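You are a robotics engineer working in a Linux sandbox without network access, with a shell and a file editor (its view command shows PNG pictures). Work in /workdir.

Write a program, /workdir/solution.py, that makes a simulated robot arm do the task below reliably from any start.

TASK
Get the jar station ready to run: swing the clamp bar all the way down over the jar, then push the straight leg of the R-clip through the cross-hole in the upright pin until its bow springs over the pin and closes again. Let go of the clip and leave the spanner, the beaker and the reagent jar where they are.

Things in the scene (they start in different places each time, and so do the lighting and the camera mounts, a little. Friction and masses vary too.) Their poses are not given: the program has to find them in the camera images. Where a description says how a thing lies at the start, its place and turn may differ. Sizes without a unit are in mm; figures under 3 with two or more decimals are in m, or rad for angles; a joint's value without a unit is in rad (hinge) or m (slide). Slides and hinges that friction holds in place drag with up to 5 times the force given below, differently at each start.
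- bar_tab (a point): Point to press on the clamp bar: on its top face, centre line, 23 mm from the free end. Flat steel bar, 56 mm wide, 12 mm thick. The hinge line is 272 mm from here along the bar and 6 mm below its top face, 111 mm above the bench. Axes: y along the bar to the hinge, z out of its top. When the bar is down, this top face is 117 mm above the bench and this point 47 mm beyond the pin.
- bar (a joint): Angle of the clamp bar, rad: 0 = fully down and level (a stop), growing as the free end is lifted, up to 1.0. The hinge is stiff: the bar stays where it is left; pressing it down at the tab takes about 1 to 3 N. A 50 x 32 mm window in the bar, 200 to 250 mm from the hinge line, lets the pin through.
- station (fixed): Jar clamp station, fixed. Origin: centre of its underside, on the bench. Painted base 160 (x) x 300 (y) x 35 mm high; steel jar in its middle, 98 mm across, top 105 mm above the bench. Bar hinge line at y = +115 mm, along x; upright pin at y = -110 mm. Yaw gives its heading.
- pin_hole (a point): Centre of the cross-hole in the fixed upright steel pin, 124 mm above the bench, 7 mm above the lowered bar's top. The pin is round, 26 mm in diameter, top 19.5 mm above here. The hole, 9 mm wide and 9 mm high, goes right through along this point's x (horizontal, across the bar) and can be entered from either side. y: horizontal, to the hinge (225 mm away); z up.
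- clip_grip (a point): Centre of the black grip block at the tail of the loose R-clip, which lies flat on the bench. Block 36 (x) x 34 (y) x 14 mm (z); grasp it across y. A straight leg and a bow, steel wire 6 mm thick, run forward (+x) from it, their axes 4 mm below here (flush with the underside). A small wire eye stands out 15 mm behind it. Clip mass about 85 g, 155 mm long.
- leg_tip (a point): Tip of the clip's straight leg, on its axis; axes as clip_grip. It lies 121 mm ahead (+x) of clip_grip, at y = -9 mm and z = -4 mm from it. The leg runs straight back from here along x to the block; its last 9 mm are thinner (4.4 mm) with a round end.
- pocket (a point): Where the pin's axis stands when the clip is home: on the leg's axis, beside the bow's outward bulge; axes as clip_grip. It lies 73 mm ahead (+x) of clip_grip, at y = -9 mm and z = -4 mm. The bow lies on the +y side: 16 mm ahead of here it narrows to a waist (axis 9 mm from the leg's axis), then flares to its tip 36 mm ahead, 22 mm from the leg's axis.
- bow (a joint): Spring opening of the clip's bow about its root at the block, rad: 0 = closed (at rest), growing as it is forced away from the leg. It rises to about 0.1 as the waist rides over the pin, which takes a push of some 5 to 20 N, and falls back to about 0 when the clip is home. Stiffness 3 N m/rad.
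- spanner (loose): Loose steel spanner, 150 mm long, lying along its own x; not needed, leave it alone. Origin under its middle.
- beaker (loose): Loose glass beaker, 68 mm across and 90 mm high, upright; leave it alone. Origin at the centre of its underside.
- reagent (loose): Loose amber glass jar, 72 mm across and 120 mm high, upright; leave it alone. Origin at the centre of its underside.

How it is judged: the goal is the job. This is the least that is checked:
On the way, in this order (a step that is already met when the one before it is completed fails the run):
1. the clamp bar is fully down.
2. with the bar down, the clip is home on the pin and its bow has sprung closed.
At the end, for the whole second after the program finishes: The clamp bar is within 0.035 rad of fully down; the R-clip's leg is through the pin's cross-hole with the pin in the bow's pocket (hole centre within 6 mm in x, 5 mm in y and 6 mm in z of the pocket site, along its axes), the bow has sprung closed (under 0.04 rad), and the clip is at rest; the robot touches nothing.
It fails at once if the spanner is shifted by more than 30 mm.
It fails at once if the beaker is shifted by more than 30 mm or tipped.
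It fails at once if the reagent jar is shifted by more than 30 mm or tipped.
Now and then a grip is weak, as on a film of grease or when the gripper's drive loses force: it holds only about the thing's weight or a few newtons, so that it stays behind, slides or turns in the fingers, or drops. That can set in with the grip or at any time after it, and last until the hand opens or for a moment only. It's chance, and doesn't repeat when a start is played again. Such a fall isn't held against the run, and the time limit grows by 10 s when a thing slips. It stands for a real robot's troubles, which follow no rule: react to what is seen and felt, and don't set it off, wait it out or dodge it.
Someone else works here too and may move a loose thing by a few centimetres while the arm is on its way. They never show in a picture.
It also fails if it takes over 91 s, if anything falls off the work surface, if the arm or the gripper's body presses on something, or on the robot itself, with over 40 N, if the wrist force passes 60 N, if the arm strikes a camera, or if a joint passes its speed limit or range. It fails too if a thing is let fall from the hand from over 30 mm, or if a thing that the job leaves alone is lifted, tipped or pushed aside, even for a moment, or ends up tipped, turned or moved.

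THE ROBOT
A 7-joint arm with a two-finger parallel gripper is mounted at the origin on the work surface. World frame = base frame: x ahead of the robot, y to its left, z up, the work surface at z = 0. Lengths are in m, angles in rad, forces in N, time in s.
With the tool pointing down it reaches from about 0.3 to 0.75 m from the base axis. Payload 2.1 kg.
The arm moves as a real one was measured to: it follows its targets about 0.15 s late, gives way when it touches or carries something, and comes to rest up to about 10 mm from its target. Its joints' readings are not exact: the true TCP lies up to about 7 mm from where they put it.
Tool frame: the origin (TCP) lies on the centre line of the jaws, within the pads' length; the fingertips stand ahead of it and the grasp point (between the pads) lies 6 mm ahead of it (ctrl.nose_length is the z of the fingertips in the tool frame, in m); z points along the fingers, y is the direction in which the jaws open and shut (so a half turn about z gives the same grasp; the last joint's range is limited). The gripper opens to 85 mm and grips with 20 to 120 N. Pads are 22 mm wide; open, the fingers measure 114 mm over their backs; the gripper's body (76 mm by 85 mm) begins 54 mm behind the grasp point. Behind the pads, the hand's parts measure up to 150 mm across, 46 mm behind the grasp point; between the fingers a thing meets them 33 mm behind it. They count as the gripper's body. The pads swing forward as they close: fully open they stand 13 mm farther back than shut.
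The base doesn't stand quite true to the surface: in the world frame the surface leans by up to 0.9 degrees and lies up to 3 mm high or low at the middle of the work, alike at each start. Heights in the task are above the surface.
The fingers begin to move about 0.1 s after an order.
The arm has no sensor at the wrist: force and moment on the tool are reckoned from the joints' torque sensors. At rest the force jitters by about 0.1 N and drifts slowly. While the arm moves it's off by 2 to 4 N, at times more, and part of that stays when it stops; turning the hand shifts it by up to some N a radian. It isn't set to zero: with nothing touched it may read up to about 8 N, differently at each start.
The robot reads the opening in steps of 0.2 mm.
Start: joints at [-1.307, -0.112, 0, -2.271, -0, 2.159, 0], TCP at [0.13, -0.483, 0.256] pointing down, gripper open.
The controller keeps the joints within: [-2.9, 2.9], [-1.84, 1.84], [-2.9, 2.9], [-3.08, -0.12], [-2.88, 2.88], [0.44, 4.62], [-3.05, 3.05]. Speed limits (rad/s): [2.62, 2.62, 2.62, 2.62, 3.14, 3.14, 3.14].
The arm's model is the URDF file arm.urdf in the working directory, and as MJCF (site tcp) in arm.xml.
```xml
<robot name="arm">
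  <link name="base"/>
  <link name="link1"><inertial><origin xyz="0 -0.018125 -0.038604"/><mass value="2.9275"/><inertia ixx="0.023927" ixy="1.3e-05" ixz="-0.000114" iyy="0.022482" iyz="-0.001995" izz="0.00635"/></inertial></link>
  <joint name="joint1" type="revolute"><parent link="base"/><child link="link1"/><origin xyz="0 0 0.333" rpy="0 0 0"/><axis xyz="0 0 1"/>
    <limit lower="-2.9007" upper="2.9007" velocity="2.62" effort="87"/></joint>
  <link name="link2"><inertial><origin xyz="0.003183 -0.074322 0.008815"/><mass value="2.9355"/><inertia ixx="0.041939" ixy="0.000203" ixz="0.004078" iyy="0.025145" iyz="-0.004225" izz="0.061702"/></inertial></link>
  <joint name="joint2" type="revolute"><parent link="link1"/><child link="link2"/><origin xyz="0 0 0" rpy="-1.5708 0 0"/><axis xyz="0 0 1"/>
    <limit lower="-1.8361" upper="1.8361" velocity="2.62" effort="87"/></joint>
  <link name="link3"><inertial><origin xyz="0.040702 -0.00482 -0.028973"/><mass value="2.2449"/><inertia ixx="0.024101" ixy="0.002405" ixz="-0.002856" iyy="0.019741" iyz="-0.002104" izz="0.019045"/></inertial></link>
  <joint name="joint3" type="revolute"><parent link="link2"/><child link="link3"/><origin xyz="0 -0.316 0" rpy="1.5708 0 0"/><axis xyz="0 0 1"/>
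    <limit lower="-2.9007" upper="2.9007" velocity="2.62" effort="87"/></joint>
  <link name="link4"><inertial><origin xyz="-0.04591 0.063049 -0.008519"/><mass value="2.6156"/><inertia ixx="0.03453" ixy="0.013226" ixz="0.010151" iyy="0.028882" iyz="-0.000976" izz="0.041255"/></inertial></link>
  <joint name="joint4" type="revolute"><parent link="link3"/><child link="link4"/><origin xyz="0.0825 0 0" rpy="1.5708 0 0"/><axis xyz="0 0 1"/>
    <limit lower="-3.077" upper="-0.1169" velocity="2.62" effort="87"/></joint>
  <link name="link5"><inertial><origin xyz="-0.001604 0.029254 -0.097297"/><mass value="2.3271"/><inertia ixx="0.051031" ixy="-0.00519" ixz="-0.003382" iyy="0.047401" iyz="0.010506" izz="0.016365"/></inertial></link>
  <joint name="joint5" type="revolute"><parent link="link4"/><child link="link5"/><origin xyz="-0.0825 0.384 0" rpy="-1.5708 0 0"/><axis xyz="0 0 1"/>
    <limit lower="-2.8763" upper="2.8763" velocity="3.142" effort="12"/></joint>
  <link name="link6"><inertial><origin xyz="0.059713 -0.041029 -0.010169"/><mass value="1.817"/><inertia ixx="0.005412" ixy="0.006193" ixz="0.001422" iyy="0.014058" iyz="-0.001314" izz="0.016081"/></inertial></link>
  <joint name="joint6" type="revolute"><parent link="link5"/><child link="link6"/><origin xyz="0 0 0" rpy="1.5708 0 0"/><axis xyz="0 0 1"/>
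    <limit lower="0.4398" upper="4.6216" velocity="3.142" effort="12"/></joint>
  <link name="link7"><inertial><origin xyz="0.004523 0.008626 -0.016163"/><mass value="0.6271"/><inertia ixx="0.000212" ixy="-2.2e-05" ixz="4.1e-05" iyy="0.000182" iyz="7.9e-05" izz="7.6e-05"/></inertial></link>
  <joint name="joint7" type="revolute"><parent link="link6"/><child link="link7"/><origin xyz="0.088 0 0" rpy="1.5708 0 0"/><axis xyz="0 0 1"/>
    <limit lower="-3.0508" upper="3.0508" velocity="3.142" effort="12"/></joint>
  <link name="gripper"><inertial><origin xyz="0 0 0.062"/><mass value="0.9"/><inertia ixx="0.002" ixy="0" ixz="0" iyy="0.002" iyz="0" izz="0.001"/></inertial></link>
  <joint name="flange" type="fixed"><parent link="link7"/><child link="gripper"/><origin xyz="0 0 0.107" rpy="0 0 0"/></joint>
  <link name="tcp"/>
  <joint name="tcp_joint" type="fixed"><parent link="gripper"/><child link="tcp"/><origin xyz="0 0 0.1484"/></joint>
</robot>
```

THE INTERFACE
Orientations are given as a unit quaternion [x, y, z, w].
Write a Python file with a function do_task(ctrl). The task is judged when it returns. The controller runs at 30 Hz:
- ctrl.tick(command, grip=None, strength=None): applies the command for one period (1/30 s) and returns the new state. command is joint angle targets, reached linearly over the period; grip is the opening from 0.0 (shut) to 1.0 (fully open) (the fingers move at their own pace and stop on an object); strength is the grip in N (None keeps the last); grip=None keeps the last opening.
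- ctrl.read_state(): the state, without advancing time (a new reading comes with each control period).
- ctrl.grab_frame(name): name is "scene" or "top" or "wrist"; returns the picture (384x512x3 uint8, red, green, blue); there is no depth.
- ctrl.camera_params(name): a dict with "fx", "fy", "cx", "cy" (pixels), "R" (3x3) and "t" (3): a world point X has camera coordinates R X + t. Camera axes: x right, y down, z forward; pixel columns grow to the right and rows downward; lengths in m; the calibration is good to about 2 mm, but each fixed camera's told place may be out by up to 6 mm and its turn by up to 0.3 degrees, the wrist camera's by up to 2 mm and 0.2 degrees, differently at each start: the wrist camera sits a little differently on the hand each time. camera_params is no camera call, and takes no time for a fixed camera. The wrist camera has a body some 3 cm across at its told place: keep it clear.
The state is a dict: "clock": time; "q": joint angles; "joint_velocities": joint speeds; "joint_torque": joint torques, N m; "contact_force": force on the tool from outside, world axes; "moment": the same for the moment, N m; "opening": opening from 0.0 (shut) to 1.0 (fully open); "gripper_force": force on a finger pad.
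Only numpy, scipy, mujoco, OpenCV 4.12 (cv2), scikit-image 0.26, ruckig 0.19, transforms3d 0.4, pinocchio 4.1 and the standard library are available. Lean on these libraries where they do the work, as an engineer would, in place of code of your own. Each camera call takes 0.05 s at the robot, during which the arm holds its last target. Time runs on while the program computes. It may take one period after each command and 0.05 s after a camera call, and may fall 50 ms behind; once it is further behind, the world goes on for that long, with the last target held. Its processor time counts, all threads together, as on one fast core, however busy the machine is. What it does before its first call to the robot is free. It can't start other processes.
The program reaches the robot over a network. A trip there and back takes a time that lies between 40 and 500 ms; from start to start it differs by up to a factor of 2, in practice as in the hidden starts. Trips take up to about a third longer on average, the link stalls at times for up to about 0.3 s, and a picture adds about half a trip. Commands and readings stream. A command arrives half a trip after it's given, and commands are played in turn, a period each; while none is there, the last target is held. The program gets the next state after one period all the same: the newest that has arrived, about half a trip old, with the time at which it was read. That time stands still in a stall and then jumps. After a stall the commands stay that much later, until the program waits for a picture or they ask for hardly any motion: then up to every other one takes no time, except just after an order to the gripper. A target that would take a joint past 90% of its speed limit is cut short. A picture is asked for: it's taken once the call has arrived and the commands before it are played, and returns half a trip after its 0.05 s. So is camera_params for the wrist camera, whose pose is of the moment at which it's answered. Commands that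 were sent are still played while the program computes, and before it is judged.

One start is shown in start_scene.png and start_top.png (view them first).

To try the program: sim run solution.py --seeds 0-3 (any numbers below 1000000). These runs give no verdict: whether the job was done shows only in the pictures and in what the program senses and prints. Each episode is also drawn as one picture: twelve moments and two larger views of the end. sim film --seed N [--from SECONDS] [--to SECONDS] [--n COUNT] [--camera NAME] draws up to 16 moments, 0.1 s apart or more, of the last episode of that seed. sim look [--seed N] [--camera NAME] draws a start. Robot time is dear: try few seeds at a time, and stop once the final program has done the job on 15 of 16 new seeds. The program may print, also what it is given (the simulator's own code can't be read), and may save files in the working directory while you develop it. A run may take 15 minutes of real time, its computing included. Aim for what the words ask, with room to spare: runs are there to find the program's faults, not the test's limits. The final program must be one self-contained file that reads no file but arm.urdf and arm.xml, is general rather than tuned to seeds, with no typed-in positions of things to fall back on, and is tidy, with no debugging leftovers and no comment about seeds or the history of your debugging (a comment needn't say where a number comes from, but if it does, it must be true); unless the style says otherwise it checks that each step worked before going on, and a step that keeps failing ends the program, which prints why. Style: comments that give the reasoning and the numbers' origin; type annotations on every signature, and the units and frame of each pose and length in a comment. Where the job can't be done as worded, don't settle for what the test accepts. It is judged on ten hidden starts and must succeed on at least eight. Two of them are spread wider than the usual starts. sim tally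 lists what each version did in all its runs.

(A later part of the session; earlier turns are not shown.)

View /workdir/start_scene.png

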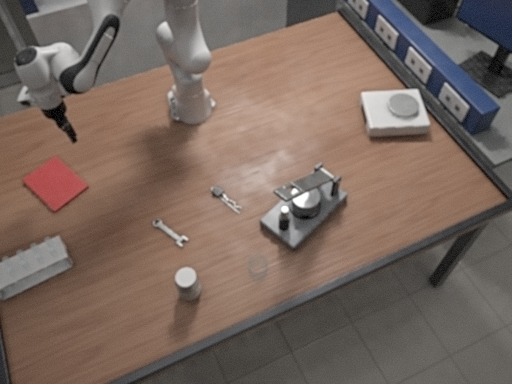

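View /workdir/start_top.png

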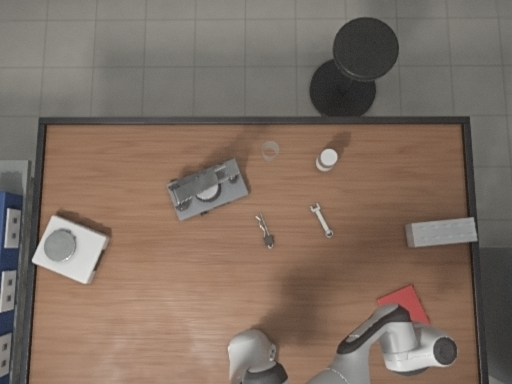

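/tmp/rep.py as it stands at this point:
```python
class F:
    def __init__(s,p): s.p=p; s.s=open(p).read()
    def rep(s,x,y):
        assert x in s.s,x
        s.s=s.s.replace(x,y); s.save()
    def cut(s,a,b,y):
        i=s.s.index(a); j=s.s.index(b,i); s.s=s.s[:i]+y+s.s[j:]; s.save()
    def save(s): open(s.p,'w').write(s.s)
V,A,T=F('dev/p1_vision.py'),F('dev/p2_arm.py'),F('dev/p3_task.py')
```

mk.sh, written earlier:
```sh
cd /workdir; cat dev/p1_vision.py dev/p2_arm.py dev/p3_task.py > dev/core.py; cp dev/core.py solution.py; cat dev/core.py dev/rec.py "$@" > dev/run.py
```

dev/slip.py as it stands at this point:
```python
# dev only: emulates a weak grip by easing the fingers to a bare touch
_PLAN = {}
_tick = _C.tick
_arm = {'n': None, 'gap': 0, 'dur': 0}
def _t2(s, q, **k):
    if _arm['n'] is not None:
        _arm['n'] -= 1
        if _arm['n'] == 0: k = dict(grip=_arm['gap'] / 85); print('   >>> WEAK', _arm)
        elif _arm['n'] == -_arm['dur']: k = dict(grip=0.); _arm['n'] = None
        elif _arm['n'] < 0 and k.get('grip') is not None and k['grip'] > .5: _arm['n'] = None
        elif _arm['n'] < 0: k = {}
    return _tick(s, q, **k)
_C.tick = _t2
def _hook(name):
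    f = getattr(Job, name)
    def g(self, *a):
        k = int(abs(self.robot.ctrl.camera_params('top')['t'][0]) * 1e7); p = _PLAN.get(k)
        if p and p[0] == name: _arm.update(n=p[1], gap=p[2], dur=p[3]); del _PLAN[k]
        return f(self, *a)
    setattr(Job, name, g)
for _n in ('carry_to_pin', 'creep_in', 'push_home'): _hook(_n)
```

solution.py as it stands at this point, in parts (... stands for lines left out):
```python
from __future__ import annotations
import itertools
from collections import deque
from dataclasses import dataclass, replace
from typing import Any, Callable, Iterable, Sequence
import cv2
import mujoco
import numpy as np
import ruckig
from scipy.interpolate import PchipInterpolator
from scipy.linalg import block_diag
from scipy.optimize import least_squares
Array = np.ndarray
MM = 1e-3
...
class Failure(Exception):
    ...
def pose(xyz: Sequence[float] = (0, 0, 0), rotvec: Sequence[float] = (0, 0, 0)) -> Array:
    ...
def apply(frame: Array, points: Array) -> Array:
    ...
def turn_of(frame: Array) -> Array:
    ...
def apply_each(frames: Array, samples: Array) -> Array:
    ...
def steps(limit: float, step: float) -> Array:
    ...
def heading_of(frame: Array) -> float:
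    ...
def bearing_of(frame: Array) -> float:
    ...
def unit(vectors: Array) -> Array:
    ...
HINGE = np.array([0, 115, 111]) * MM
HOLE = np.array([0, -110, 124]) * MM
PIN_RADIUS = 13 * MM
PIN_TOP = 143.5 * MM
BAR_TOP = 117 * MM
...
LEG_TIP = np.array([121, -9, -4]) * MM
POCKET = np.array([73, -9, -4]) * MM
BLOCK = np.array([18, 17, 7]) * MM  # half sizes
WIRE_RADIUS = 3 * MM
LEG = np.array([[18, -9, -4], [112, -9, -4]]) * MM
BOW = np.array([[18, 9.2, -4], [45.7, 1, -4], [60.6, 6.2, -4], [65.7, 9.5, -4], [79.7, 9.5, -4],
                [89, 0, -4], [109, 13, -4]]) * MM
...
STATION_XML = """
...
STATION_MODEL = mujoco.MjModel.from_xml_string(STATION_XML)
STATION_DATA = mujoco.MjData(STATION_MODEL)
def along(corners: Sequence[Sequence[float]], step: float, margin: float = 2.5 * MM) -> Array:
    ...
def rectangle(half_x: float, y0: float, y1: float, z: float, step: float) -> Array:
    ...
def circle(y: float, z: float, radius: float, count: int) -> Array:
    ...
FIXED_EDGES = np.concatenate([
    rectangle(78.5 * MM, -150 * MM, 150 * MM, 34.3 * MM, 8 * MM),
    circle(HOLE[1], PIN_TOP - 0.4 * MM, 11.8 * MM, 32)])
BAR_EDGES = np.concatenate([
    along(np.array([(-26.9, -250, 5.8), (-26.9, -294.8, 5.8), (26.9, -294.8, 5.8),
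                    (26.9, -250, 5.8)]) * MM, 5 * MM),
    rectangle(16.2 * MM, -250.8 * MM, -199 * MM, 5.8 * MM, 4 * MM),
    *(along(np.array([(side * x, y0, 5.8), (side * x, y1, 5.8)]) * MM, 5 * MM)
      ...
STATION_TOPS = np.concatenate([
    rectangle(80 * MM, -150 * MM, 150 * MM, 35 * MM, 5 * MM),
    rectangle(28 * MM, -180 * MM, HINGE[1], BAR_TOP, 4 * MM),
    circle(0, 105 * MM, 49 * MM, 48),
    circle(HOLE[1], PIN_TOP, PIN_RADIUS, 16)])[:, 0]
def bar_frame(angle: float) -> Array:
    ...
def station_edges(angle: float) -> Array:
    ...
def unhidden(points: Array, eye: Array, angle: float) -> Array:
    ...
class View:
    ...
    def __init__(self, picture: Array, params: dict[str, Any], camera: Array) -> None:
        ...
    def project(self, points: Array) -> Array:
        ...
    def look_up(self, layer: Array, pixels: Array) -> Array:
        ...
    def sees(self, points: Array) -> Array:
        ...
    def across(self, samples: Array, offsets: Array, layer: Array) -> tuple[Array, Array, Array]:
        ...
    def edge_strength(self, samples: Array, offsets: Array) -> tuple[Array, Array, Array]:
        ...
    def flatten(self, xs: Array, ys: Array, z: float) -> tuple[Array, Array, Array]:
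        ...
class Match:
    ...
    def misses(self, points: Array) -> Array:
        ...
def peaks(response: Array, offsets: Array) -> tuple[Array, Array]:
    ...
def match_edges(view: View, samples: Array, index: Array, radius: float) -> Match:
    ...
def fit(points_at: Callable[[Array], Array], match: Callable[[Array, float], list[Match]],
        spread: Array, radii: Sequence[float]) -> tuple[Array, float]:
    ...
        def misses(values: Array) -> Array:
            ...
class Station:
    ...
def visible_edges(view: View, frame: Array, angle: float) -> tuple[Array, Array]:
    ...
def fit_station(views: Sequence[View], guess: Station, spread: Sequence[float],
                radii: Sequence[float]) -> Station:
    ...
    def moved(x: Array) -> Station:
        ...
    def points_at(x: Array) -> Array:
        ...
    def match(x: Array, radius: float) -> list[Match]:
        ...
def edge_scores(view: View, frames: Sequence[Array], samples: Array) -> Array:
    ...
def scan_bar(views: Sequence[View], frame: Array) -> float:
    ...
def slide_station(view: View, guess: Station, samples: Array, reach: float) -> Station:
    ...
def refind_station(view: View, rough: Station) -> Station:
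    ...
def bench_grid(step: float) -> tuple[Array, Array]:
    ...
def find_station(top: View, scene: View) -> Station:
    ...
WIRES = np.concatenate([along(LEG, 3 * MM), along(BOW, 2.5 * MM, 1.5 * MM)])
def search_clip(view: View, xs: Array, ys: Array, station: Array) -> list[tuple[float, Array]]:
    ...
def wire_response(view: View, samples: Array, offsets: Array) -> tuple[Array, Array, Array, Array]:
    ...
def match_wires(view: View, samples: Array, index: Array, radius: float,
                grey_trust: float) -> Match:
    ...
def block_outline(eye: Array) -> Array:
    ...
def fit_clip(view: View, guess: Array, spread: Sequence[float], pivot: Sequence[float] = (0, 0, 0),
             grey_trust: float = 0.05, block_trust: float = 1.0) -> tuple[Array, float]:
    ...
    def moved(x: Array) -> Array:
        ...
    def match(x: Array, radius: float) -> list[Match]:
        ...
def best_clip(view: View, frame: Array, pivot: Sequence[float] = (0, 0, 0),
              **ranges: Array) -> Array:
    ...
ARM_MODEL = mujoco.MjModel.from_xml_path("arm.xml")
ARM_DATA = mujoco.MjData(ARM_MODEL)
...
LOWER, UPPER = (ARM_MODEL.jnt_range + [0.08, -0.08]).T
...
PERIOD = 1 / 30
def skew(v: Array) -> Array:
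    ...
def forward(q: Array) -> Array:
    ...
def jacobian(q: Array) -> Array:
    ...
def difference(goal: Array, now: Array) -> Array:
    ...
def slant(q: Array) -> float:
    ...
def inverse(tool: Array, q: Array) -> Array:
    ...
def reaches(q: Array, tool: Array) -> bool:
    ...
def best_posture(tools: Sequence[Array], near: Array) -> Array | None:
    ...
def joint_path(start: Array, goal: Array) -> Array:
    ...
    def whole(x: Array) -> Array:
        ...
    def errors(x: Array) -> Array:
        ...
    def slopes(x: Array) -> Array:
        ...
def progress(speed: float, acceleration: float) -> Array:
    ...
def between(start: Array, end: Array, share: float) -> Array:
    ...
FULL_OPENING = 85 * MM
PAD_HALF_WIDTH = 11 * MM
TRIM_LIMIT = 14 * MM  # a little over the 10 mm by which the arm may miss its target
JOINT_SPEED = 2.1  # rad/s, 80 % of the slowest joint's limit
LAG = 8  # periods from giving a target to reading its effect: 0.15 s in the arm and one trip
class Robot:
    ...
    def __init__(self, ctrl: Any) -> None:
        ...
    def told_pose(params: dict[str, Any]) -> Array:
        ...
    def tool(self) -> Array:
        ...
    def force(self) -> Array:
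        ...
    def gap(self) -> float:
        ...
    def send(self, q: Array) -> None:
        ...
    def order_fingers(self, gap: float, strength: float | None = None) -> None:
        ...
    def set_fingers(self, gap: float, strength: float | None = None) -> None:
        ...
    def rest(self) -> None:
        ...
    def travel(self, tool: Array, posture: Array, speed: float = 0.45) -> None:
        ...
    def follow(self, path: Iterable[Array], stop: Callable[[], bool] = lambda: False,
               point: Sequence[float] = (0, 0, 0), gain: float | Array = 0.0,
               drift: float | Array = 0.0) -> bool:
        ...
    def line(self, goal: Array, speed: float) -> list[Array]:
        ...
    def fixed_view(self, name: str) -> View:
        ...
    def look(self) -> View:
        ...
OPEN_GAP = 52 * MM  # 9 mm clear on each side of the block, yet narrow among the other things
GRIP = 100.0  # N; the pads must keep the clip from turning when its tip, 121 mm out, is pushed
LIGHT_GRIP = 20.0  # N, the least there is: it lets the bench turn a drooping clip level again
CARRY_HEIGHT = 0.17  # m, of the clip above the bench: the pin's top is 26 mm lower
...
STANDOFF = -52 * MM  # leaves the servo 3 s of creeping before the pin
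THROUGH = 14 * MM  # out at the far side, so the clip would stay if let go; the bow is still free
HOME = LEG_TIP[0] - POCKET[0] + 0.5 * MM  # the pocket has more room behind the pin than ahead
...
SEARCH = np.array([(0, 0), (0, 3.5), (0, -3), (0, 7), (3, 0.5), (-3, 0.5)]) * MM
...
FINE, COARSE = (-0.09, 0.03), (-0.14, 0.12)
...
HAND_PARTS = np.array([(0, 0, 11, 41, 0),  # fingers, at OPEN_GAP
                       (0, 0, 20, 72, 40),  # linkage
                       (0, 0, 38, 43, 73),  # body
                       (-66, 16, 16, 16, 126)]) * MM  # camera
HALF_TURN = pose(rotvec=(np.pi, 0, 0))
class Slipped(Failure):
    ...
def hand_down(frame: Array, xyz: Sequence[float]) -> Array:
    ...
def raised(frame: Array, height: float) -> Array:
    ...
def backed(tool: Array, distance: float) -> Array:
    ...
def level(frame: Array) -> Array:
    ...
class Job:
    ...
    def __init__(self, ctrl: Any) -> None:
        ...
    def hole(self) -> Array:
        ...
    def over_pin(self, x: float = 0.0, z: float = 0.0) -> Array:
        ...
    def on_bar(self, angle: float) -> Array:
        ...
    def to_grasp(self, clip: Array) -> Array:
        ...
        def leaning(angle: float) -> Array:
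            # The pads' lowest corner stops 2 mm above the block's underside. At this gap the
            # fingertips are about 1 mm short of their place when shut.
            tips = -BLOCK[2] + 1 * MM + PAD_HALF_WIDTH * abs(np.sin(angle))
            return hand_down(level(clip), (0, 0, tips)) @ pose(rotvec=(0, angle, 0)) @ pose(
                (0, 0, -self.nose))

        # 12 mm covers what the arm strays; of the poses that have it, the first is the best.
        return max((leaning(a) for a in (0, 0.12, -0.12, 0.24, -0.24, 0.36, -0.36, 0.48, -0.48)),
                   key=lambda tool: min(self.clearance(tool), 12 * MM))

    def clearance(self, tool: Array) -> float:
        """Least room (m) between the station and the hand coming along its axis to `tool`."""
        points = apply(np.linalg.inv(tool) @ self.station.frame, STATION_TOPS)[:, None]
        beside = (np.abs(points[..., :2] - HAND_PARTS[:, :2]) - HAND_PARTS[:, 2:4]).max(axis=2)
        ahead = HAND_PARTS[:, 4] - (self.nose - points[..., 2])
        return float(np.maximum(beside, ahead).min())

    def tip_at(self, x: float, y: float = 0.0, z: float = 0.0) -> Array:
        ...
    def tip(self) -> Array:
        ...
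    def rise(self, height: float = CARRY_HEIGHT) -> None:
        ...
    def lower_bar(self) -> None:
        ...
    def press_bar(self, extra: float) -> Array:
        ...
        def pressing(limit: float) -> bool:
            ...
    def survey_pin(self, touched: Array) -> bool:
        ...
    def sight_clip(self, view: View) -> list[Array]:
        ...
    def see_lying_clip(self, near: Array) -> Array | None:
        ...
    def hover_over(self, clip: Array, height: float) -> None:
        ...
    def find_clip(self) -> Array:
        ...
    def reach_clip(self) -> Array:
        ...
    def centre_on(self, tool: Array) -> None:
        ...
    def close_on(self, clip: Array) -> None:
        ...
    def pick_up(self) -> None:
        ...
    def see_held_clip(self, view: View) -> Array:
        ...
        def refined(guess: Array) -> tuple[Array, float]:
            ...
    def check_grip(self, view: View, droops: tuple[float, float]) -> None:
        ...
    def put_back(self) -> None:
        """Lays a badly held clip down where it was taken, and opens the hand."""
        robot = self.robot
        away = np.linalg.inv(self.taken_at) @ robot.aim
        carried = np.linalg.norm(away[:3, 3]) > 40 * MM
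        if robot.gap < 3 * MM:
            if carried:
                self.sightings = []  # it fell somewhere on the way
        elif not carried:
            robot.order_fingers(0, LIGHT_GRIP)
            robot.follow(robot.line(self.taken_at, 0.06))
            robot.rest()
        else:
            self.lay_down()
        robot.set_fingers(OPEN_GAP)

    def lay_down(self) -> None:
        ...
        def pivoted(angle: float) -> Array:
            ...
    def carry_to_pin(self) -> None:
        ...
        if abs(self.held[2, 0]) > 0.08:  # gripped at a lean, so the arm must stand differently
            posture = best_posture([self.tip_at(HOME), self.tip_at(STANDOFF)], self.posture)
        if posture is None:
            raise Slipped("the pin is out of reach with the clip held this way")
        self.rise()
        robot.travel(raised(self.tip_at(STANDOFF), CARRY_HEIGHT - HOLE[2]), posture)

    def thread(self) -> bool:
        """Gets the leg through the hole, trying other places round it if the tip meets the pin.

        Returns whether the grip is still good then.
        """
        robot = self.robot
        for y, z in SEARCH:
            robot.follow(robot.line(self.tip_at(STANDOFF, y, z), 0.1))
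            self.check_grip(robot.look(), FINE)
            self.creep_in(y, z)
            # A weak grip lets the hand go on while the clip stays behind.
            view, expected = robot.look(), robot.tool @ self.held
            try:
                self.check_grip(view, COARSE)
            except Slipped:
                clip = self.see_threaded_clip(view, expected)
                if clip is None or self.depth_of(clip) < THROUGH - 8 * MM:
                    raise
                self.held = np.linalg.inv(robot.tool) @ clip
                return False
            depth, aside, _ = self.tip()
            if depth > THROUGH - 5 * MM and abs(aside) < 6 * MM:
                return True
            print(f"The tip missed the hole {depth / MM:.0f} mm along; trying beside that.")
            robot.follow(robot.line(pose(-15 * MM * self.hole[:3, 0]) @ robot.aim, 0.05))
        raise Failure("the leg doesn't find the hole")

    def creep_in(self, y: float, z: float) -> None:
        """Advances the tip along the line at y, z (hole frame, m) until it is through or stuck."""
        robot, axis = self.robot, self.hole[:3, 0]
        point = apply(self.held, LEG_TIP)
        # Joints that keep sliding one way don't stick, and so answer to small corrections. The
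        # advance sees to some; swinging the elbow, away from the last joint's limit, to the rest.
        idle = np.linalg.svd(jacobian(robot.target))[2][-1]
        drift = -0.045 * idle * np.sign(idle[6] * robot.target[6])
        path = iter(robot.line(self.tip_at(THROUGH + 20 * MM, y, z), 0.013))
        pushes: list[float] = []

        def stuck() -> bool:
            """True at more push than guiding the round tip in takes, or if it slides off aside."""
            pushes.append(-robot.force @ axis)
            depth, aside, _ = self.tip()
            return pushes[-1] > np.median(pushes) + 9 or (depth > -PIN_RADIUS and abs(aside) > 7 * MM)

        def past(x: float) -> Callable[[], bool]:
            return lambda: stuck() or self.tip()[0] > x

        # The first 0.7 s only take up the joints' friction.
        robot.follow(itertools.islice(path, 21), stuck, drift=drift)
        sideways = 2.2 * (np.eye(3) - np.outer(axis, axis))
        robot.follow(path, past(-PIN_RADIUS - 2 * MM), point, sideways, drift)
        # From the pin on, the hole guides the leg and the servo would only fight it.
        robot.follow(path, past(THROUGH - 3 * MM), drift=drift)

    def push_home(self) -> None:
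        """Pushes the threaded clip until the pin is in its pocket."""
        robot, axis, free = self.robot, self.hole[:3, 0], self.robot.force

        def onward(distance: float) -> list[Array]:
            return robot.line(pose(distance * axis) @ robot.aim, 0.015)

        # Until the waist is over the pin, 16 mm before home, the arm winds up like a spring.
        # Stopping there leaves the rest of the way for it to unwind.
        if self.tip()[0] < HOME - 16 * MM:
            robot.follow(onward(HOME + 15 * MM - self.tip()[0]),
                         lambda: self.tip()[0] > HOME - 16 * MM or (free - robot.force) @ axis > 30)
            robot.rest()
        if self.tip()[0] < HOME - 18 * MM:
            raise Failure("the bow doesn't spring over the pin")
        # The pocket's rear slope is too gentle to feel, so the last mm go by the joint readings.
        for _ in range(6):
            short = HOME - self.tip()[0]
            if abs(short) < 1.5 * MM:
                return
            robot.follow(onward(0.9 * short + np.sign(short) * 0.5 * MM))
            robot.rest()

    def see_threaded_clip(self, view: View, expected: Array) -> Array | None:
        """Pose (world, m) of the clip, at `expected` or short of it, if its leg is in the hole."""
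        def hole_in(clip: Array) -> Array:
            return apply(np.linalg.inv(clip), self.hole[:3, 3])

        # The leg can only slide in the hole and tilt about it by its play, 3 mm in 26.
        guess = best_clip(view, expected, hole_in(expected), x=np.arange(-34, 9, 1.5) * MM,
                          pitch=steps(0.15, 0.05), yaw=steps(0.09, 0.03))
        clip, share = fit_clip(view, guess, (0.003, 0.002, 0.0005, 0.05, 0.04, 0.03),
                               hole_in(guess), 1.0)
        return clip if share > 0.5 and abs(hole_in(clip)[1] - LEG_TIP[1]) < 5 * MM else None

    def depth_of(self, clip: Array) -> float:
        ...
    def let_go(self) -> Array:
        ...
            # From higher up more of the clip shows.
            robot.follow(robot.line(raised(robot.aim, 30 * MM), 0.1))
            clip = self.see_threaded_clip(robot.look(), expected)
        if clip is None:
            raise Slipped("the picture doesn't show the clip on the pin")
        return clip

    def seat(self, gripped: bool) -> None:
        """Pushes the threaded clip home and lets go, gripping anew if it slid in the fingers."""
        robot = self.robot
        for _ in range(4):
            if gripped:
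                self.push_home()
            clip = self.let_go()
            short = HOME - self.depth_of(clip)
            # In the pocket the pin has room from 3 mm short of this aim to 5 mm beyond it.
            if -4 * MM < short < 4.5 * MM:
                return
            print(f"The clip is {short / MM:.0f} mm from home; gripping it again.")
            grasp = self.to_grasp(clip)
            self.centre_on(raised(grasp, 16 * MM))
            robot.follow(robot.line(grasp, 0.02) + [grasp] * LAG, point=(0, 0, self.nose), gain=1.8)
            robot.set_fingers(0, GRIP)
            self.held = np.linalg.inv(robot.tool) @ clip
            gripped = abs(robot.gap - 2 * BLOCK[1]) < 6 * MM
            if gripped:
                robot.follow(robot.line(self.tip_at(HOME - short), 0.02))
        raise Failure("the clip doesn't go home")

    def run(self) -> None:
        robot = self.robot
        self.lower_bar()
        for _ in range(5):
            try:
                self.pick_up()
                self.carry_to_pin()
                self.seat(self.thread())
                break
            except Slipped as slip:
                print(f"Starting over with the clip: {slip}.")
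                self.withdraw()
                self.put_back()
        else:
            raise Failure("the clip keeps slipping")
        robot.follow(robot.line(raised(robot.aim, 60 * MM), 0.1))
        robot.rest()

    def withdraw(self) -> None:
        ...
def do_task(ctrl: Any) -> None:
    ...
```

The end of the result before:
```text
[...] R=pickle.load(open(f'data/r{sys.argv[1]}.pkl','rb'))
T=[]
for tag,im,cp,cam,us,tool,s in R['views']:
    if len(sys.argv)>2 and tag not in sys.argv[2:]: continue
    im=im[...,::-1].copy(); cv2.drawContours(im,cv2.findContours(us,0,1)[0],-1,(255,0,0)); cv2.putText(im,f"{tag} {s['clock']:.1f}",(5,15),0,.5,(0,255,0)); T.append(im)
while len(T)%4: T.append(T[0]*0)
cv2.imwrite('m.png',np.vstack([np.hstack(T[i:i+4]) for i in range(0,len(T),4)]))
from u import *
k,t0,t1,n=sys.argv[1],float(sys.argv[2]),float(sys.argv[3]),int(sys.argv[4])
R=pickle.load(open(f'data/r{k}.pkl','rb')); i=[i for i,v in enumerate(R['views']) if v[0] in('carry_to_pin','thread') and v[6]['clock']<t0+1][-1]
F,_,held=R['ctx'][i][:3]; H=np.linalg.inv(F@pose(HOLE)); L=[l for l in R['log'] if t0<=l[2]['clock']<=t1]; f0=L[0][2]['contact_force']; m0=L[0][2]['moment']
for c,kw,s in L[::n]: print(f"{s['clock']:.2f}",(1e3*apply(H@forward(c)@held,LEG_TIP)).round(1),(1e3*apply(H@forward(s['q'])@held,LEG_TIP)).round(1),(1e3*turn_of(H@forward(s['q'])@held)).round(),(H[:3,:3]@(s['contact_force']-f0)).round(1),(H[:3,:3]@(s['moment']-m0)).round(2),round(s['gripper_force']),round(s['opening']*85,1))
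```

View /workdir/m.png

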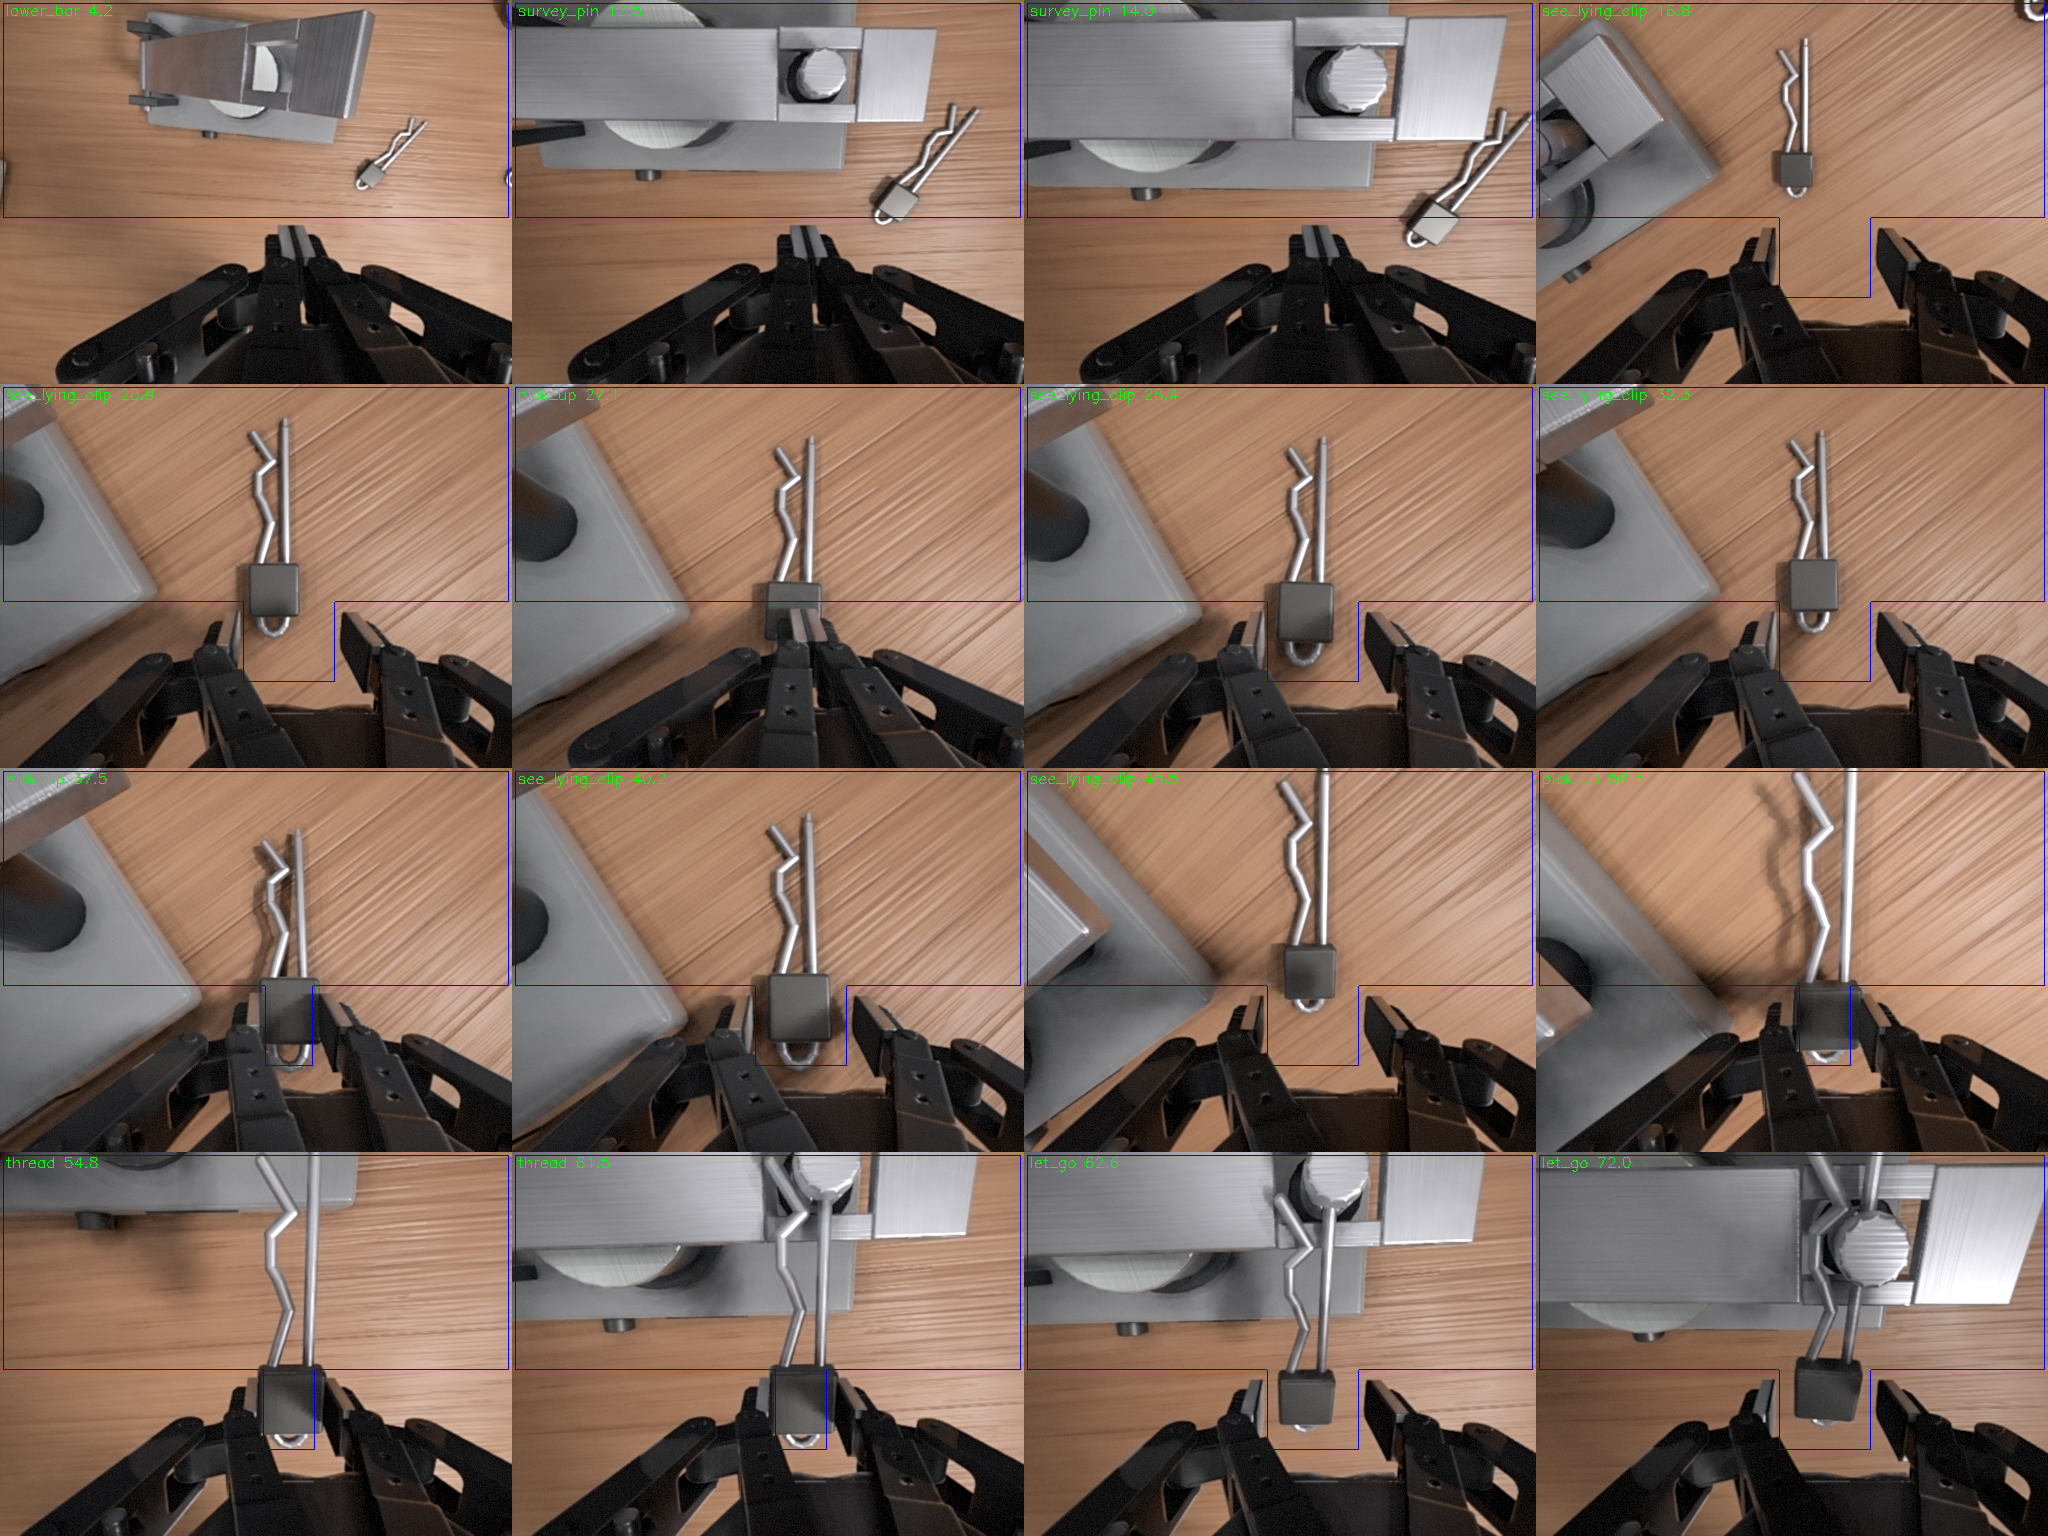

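```bash
cd /workdir && cat > /tmp/e.py <<'E'
from rep import *
T.cut('''            # The pads' lowest corner''','''    def clearance''','''            # Upright, the fingertips stop 2 mm above the block's underside, since at this gap they
            # are 1 mm short of their place when shut. Leaning, their low corner skims the bench.
            tips = -BLOCK[2] + 1 * MM + 0.6 * PAD_HALF_WIDTH * abs(np.sin(angle))
            fingertips = hand_down(level(clip), (0, 0, tips)) @ pose(rotvec=(0, angle, 0))
            return backed(fingertips, self.nose)

        # 10 mm covers what the arm strays. A lean leaves less pad on the block, and must pay for
        # that with 1 mm of room for each 0.08 rad.
        return leaning(max(steps(0.48, 0.12),
                           key=lambda a: min(self.clearance(leaning(a)) / MM, 10) - abs(a) / 0.08))

''')
T.cut('''    def thread(self)''','''    def creep_in''','''    def thread(self) -> None:
        """Gets the leg through the hole, trying other places round it if the tip meets the pin."""
        robot = self.robot
        for y, z in SEARCH:
            robot.follow(robot.line(self.tip_at(STANDOFF, y, z), 0.1))
            self.check_grip(robot.look(), FINE)
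            self.creep_in(y, z)
            # A weak grip lets the hand go on while the clip stays behind.
            view, expected = robot.look(), robot.tool @ self.held
            try:
                self.check_grip(view, COARSE)
            except Slipped:
                # A slip does no harm once the hole guides the leg.
                clip = self.see_threaded_clip(view, expected)
                if clip is None or self.depth_of(clip) < THROUGH - 8 * MM:
                    raise
                self.held = np.linalg.inv(robot.tool) @ clip
                return
            depth, aside, _ = self.tip()
            if depth > THROUGH - 5 * MM and abs(aside) < 6 * MM:
                return
            print(f"The tip missed the hole {depth / MM:.0f} mm along; trying beside that.")
            robot.follow(robot.line(pose(-15 * MM * self.hole[:3, 0]) @ robot.aim, 0.05))
        raise Failure("the leg doesn't find the hole")

''')
T.rep('''@ axis > 30)
            robot.rest()
''','''@ axis > 35)
            clip = self.see_threaded_clip(robot.look(), robot.tool @ self.held)
            if clip is not None and self.depth_of(clip) < self.tip()[0] - 8 * MM:
                self.ease_down(clip)
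                return
''')
T.rep('''pocket."""
        robot, axis, free''','''pocket, or the grip slides."""
        robot, axis, free''')
T.rep('''    def see_threaded_clip''','''    def ease_down(self, clip: Array) -> None:
        """Tilts a half threaded clip (world, m) the way it will hang, so that it can be let go.

        Falling into that tilt, 0.15 rad, could shake it out of the hole.
        """
        robot = self.robot
        self.held = np.linalg.inv(robot.tool) @ clip
        tilt = self.hole @ pose(rotvec=(0, -0.15, 0)) @ np.linalg.inv(self.hole)
        robot.follow(robot.line(tilt @ robot.aim, 0.03))
        robot.rest()

    def see_threaded_clip''')
T.rep('''    def seat(self, gripped: bool) -> None:''','''    def seat(self) -> None:''')
T.rep('''slid in the fingers."""
        robot = self.robot
''','''slid in the fingers."""
        robot, gripped = self.robot, True
''')
T.rep("self.seat(self.thread())","self.thread()\n                self.seat()")
T.rep("        if robot.gap < 3 * MM:\n","        if not 3 * MM < robot.gap < OPEN_GAP - 5 * MM:  # the hand is empty\n")
S=F('dev/slip.py')
S.rep("_PLAN = {}","_PLAN = {191000:('carry_to_pin',40,34.0,9999),211796:('creep_in',30,44,8),229113:('push_home',1,33.5,9999)}")
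E
PYTHONPATH=/tmp python /tmp/e.py; sh dev/mk.sh dev/slip.py; sim run dev/run.py --seeds 9,10,11
```

```text
seed 9: ran (64.64 s, 1.98 s of it while the program computed)
  peaks (forces smoothed over 0.04 s; joint_speed as a share of its limit): {'wrist_N': 12.86, 'joint_speed': 0.79}; upsets: ['clip was moved 22 mm at 15.0 s']
  printed:
      0.0 __init__ (array([0.618, 0.221]), 0.19, np.float64(0.73), 0.84, array([-0.9,  0.5,  1.1, -2.1, -0.6,  2.2, -2.7]))
      refind [0.626 0.216 0.006] [ 0.001 -0.018  0.164] 0.73 0.92
     10.0 press_bar [644.615  53.884 121.263]
       vis [641.747 105.608 127.42 ] 0.003 touch-vis 0.9
     13.2 survey_pin (True, array([641.422, 105.684, 127.767]), array([ 0.   , -0.018,  0.165]), 0.84)
      [0.99] 16.3 see_lying_clip (array([ 550.496, -206.735,   14.031]), array([-0.   , -0.   , -2.859]))
      [0.96] 18.6 see_lying_clip (array([ 550.903, -205.924,   12.541]), array([ 0.   , -0.   , -2.857]))
     22.2 close_on [-2.3 -1.3 18.7] [-1. 15.  6.] tip [-123.3   -9.6   24.5]
      [0.79]  [0.61]  [0.86] 23.5 see_held_clip [-6.2 -1.7 24.8] [ -1. 167.  -4.] tip [-124.8  -11.2   48.8] gap 0.0 0N tip [-254.3 -303.2  -97.1]
    Starting over with the clip: the clip didn't come up with the hand as it lay.
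     24.3 put_back 
      [0.90] 24.8 see_lying_clip (array([ 558.157, -207.643,   12.69 ]), array([-0.   , -0.   , -2.835]))
      [0.89] 26.0 see_lying_clip (array([ 558.104, -207.688,   12.844]), array([-0.   , -0.   , -2.834]))
     30.5 close_on [-1.7 -1.3 19.7] [-0. 16.  9.] tip [-122.7   -9.2   25.6]
      [0.94]  [0.92] 31.8 see_held_clip [-0.8 -2.  20.1] [ 0.  4. 19.] tip [-121.9   -8.6   24.6] gap 31.1 100N tip [-246.3 -309.1  -98.2]
     31.8 pick_up [-0.8 -1.8 20.1] [-0. 16. 14.] tip [-121.9   -9.    26. ]
       >>> WEAK {'n': 0, 'gap': 34.0, 'dur': 9999}
      [0.04]  [0.08] 36.0 see_held_clip [-0.8 -1.8 20.1] [ -12. 1587.   11.] tip [  5.  -10.8 141. ] gap 34.0 0N tip [-59.3   1.2  -2.6]
    Starting over with the clip: the clip slid 0 mm and drooped 1.57 rad.
     44.6 put_back 
     45.1 see_lying_clip None
      [0.26]  [0.25]  [0.25] 50.9 see_lying_clip None
     53.7 see_lying_clip None
      [0.33]  [0.24]  [0.30] 60.2 see_lying_clip None
      [0.26]  [0.23]  [0.38] 62.9 see_lying_clip None
    Stopped: the clip is nowhere to be seen within reach.
    rec 191000
seed 10: ran (87.18 s, 1.52 s of it while the program computed)
  peaks (forces smoothed over 0.04 s; joint_speed as a share of its limit): {'wrist_N': 22.18, 'joint_speed': 0.71}
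  printed:
      0.0 __init__ (array([0.565, 0.136]), 0.03, np.float64(0.62), 0.84, array([-1.4,  0.3,  1.4, -2.4, -0.5,  2.4, -2.7]))
      refind [0.576 0.122 0.006] [ 0.    -0.022 -0.007] 0.66 0.82
     10.3 press_bar [564.961 -39.081 121.485]
       vis [571.908  13.535 128.823] -0.006 touch-vis -0.2
     13.6 survey_pin (True, array([571.542,  14.261, 128.745]), array([ 0.   , -0.022, -0.006]), 0.74)
      [0.98] 18.1 see_lying_clip (array([ 501.514, -188.391,   10.832]), array([-0.   , -0.   ,  0.956]))
      [0.98] 20.0 see_lying_clip (array([ 501.856, -186.343,    8.753]), array([-0.   , -0.   ,  0.956]))
     23.6 close_on [ 1.2  5.  21.7] [ -6.  -7. -16.] tip [-119.6   -6.    24.8]
      [0.95]  [0.94] 25.0 see_held_clip [-1.4  0.6 20.9] [-7. -3. 27.] tip [-122.6   -5.1   24.5] gap 31.2 100N tip [  13.3 -106.6 -106.2]
     25.0 pick_up [-1.3  0.6 20.9] [-7. -7. 27.] tip [-122.5   -5.1   24. ]
      [0.94] 30.8 see_held_clip [-1.1  0.5 20.9] [ -6. -19.  28.] tip [-122.4   -5.2   22.6] gap 31.2 100N tip [-60.6   0.9  -1.5]
       >>> WEAK {'n': 0, 'gap': 44, 'dur': 8}
      [0.18]  [0.41] 37.2 see_held_clip [-1.3  0.6 20.9] [ -27. 1564.   16.] tip [  1.6  -9.3 141.9] gap 0.0 0N tip [16.5 -0.3 -0.6]
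      [0.23] 37.2 see_threaded_clip None
    Starting over with the clip: the block has left the fingers.
     40.3 put_back 
      [0.93] 48.8 see_lying_clip (array([388.164,   3.135,  12.819]), array([ 0.   , -0.   ,  0.218]))
      [0.76] 50.6 see_lying_clip (array([387.405,   6.056,  13.415]), array([-0.   , -0.   ,  0.214]))
     55.8 close_on [ 2.5  0.4 18.6] [-18. -15.   9.] tip [-118.6   -7.5   20.6]
      [0.61]  [0.57]  [0.67] 57.2 see_held_clip [ 3.4  0.6 24.4] [ -18. -204.    9.] tip [-116.    -7.1    3.7] gap 31.2 98N tip [-59.    2.9 -91.6]
    Starting over with the clip: the clip didn't come up with the hand as it lay.
     59.2 put_back 
      [0.72] 59.7 see_lying_clip (array([387.231,   5.808,  11.151]), array([-0.   , -0.   ,  0.213]))
      [0.70]  [0.92]  [0.52] 61.2 see_lying_clip (array([389.765,   4.11 ,  12.42 ]), array([ 0.032, -0.303,  0.266]))
     65.3 close_on [ 2.1 -0.5 19. ] [ -27. -319.   10.] tip [-114.1   -7.8  -15.3]
      [0.82]  [0.82]  [0.82] 66.8 see_held_clip [ 1.4  0.1 19.8] [ -26. -316.    6.] tip [-114.9   -7.7  -14.2] gap 31.4 99N tip [-61.2   7.5 -57.1]
     66.8 pick_up [ 1.4  0.2 19.8] [ -26. -319.    6.] tip [-114.8   -7.7  -14.5]
      [0.87] 73.1 see_held_clip [ 1.2  0.3 19.8] [ -26. -331.    6.] tip [-114.5   -7.6  -16. ] gap 31.2 99N tip [-59.    0.5  -0.5]
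      [0.71]  [0.71] 79.3 see_held_clip [ 1.   0.3 19.7] [ -26. -332.    6.] tip [-114.7   -7.5  -16.2] gap 31.2 99N tip [15.  -0.3  0.1]
      [0.68] 81.8 see_threaded_clip (36.5, array([84.5, -9.7, -4.2]), array([ 0.001, -0.044,  0.008]))
     83.2 push_home [47.175 -0.821  0.187]
      [0.67] 84.3 see_threaded_clip (46.0, array([75. , -8.5, -3.8]), array([-0.044, -0.159,  0.004]))
    The bar is down and the clip is home.
    rec 211796
seed 11: ran (63.24 s, 0.74 s of it while the program computed)
  peaks (forces smoothed over 0.04 s; joint_speed as a share of its limit): {'wrist_N': 14.73, 'joint_speed': 0.57}
  printed:
      0.0 __init__ (array([0.524, 0.325]), -0.09, np.float64(0.52), 0.85, array([ 0.5,  0.1, -0. , -2.4, -0. ,  2.4, -2.6]))
      refind [0.543 0.325 0.005] [-0.001 -0.022 -0.12 ] 0.51 0.81
      9.9 press_bar [516.428 165.223 119.3  ]
       vis [525.823 217.826 127.229] -0.004 touch-vis -0.9
     12.7 survey_pin (True, array([525.607, 218.308, 126.88 ]), array([-0.001, -0.022, -0.123]), 0.79)
      [1.00] 15.4 see_lying_clip (array([630.516,  31.39 ,  11.687]), array([ 0.   , -0.   , -1.792]))
      [0.97] 17.1 see_lying_clip (array([630.153,  33.06 ,   9.862]), array([ 0.   , -0.   , -1.791]))
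     20.6 close_on [-1.4 -4.6 19.8] [  2.  15. -17.] tip [-122.2  -15.7   25.7]
      [0.94]  [0.96] 21.9 see_held_clip [-0.7 -1.9 20.1] [  2.  -2. -28.] tip [-121.4  -14.2   23.8] gap 31.2 99N tip [ 112.9 -288.2 -105.9]
     21.9 pick_up [-0.8 -1.6 20.1] [  2.  15. -34.] tip [-121.3  -14.7   25.9]
      [0.70]  [0.66] 25.7 see_held_clip [-1.  -2.1 20.1] [  2. -47. -12.] tip [-121.9  -12.6   18.4] gap 31.2 99N tip [-58.1  -4.2  -4.8]
      [0.70]  [0.83] 29.8 see_held_clip [-1.1 -1.4 19.8] [  3. 110.   1.] tip [-120.9  -10.3   37. ] gap 30.9 103N tip [-26.8   1.8  -1.3]
    The tip missed the hole -27 mm along; trying beside that.
      [0.66]  [0.74] 31.9 see_held_clip [-1.  -1.2 19.9] [ 3. 87. -1.] tip [-121.2  -10.3   34.4] gap 30.9 103N tip [-51.8   6.   -1.4]
    Starting over with the clip: the clip slid 0 mm and drooped 0.07 rad.
     38.0 put_back 
      [0.87] 38.5 see_lying_clip (array([620.142,  28.591,   9.678]), array([-0.  , -0.  , -1.77]))
      [0.96] 39.9 see_lying_clip (array([620.786,  28.619,   9.388]), array([-0.   , -0.   , -1.775]))
     44.1 close_on [-1.1 -3.5 20.3] [ 6. 13.  1.] tip [-122.1  -12.4   25.9]
      [0.94]  [0.95] 45.4 see_held_clip [-0.8 -1.8 20. ] [  6. -13.  -5.] tip [-121.8  -11.3   22.5] gap 31.2 100N tip [ 107.  -294.5 -105.7]
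     45.4 pick_up [-1.  -1.6 20. ] [  6.  13. -12.] tip [-121.8  -12.    25.6]
      [0.61]  [0.81] 49.3 see_held_clip [-0.6 -1.6 20. ] [  6. -13.  -5.] tip [-121.6  -11.1   22.5] gap 31.2 100N tip [-58.1  -4.2  -4.8]
      [0.81]  [0.81] 55.9 see_held_clip [-0.7 -1.7 20. ] [ 6. -5.  3.] tip [-121.7  -10.3   23.4] gap 31.2 100N tip [18.3  0.6 -0. ]
       >>> WEAK {'n': 0, 'gap': 33.5, 'dur': 9999}
      [0.65] 58.1 see_threaded_clip (36.0, array([ 85. , -11.5,  -4.4]), array([-0.009, -0.056, -0.008]))
     59.4 push_home [47.897  2.781  1.198]
      [0.75] 60.4 see_threaded_clip (46.3, array([ 74.7, -11.3,  -4.6]), array([ 0.035, -0.152,  0.021]))
    The bar is down and the clip is home.
    rec 229113
seed 9 drawn, picture: /workdir/pics/film_36_9.png
seed 10 drawn, picture: /workdir/pics/film_36_10.png
seed 11 drawn, picture: /workdir/pics/film_36_11.png
3 run
```

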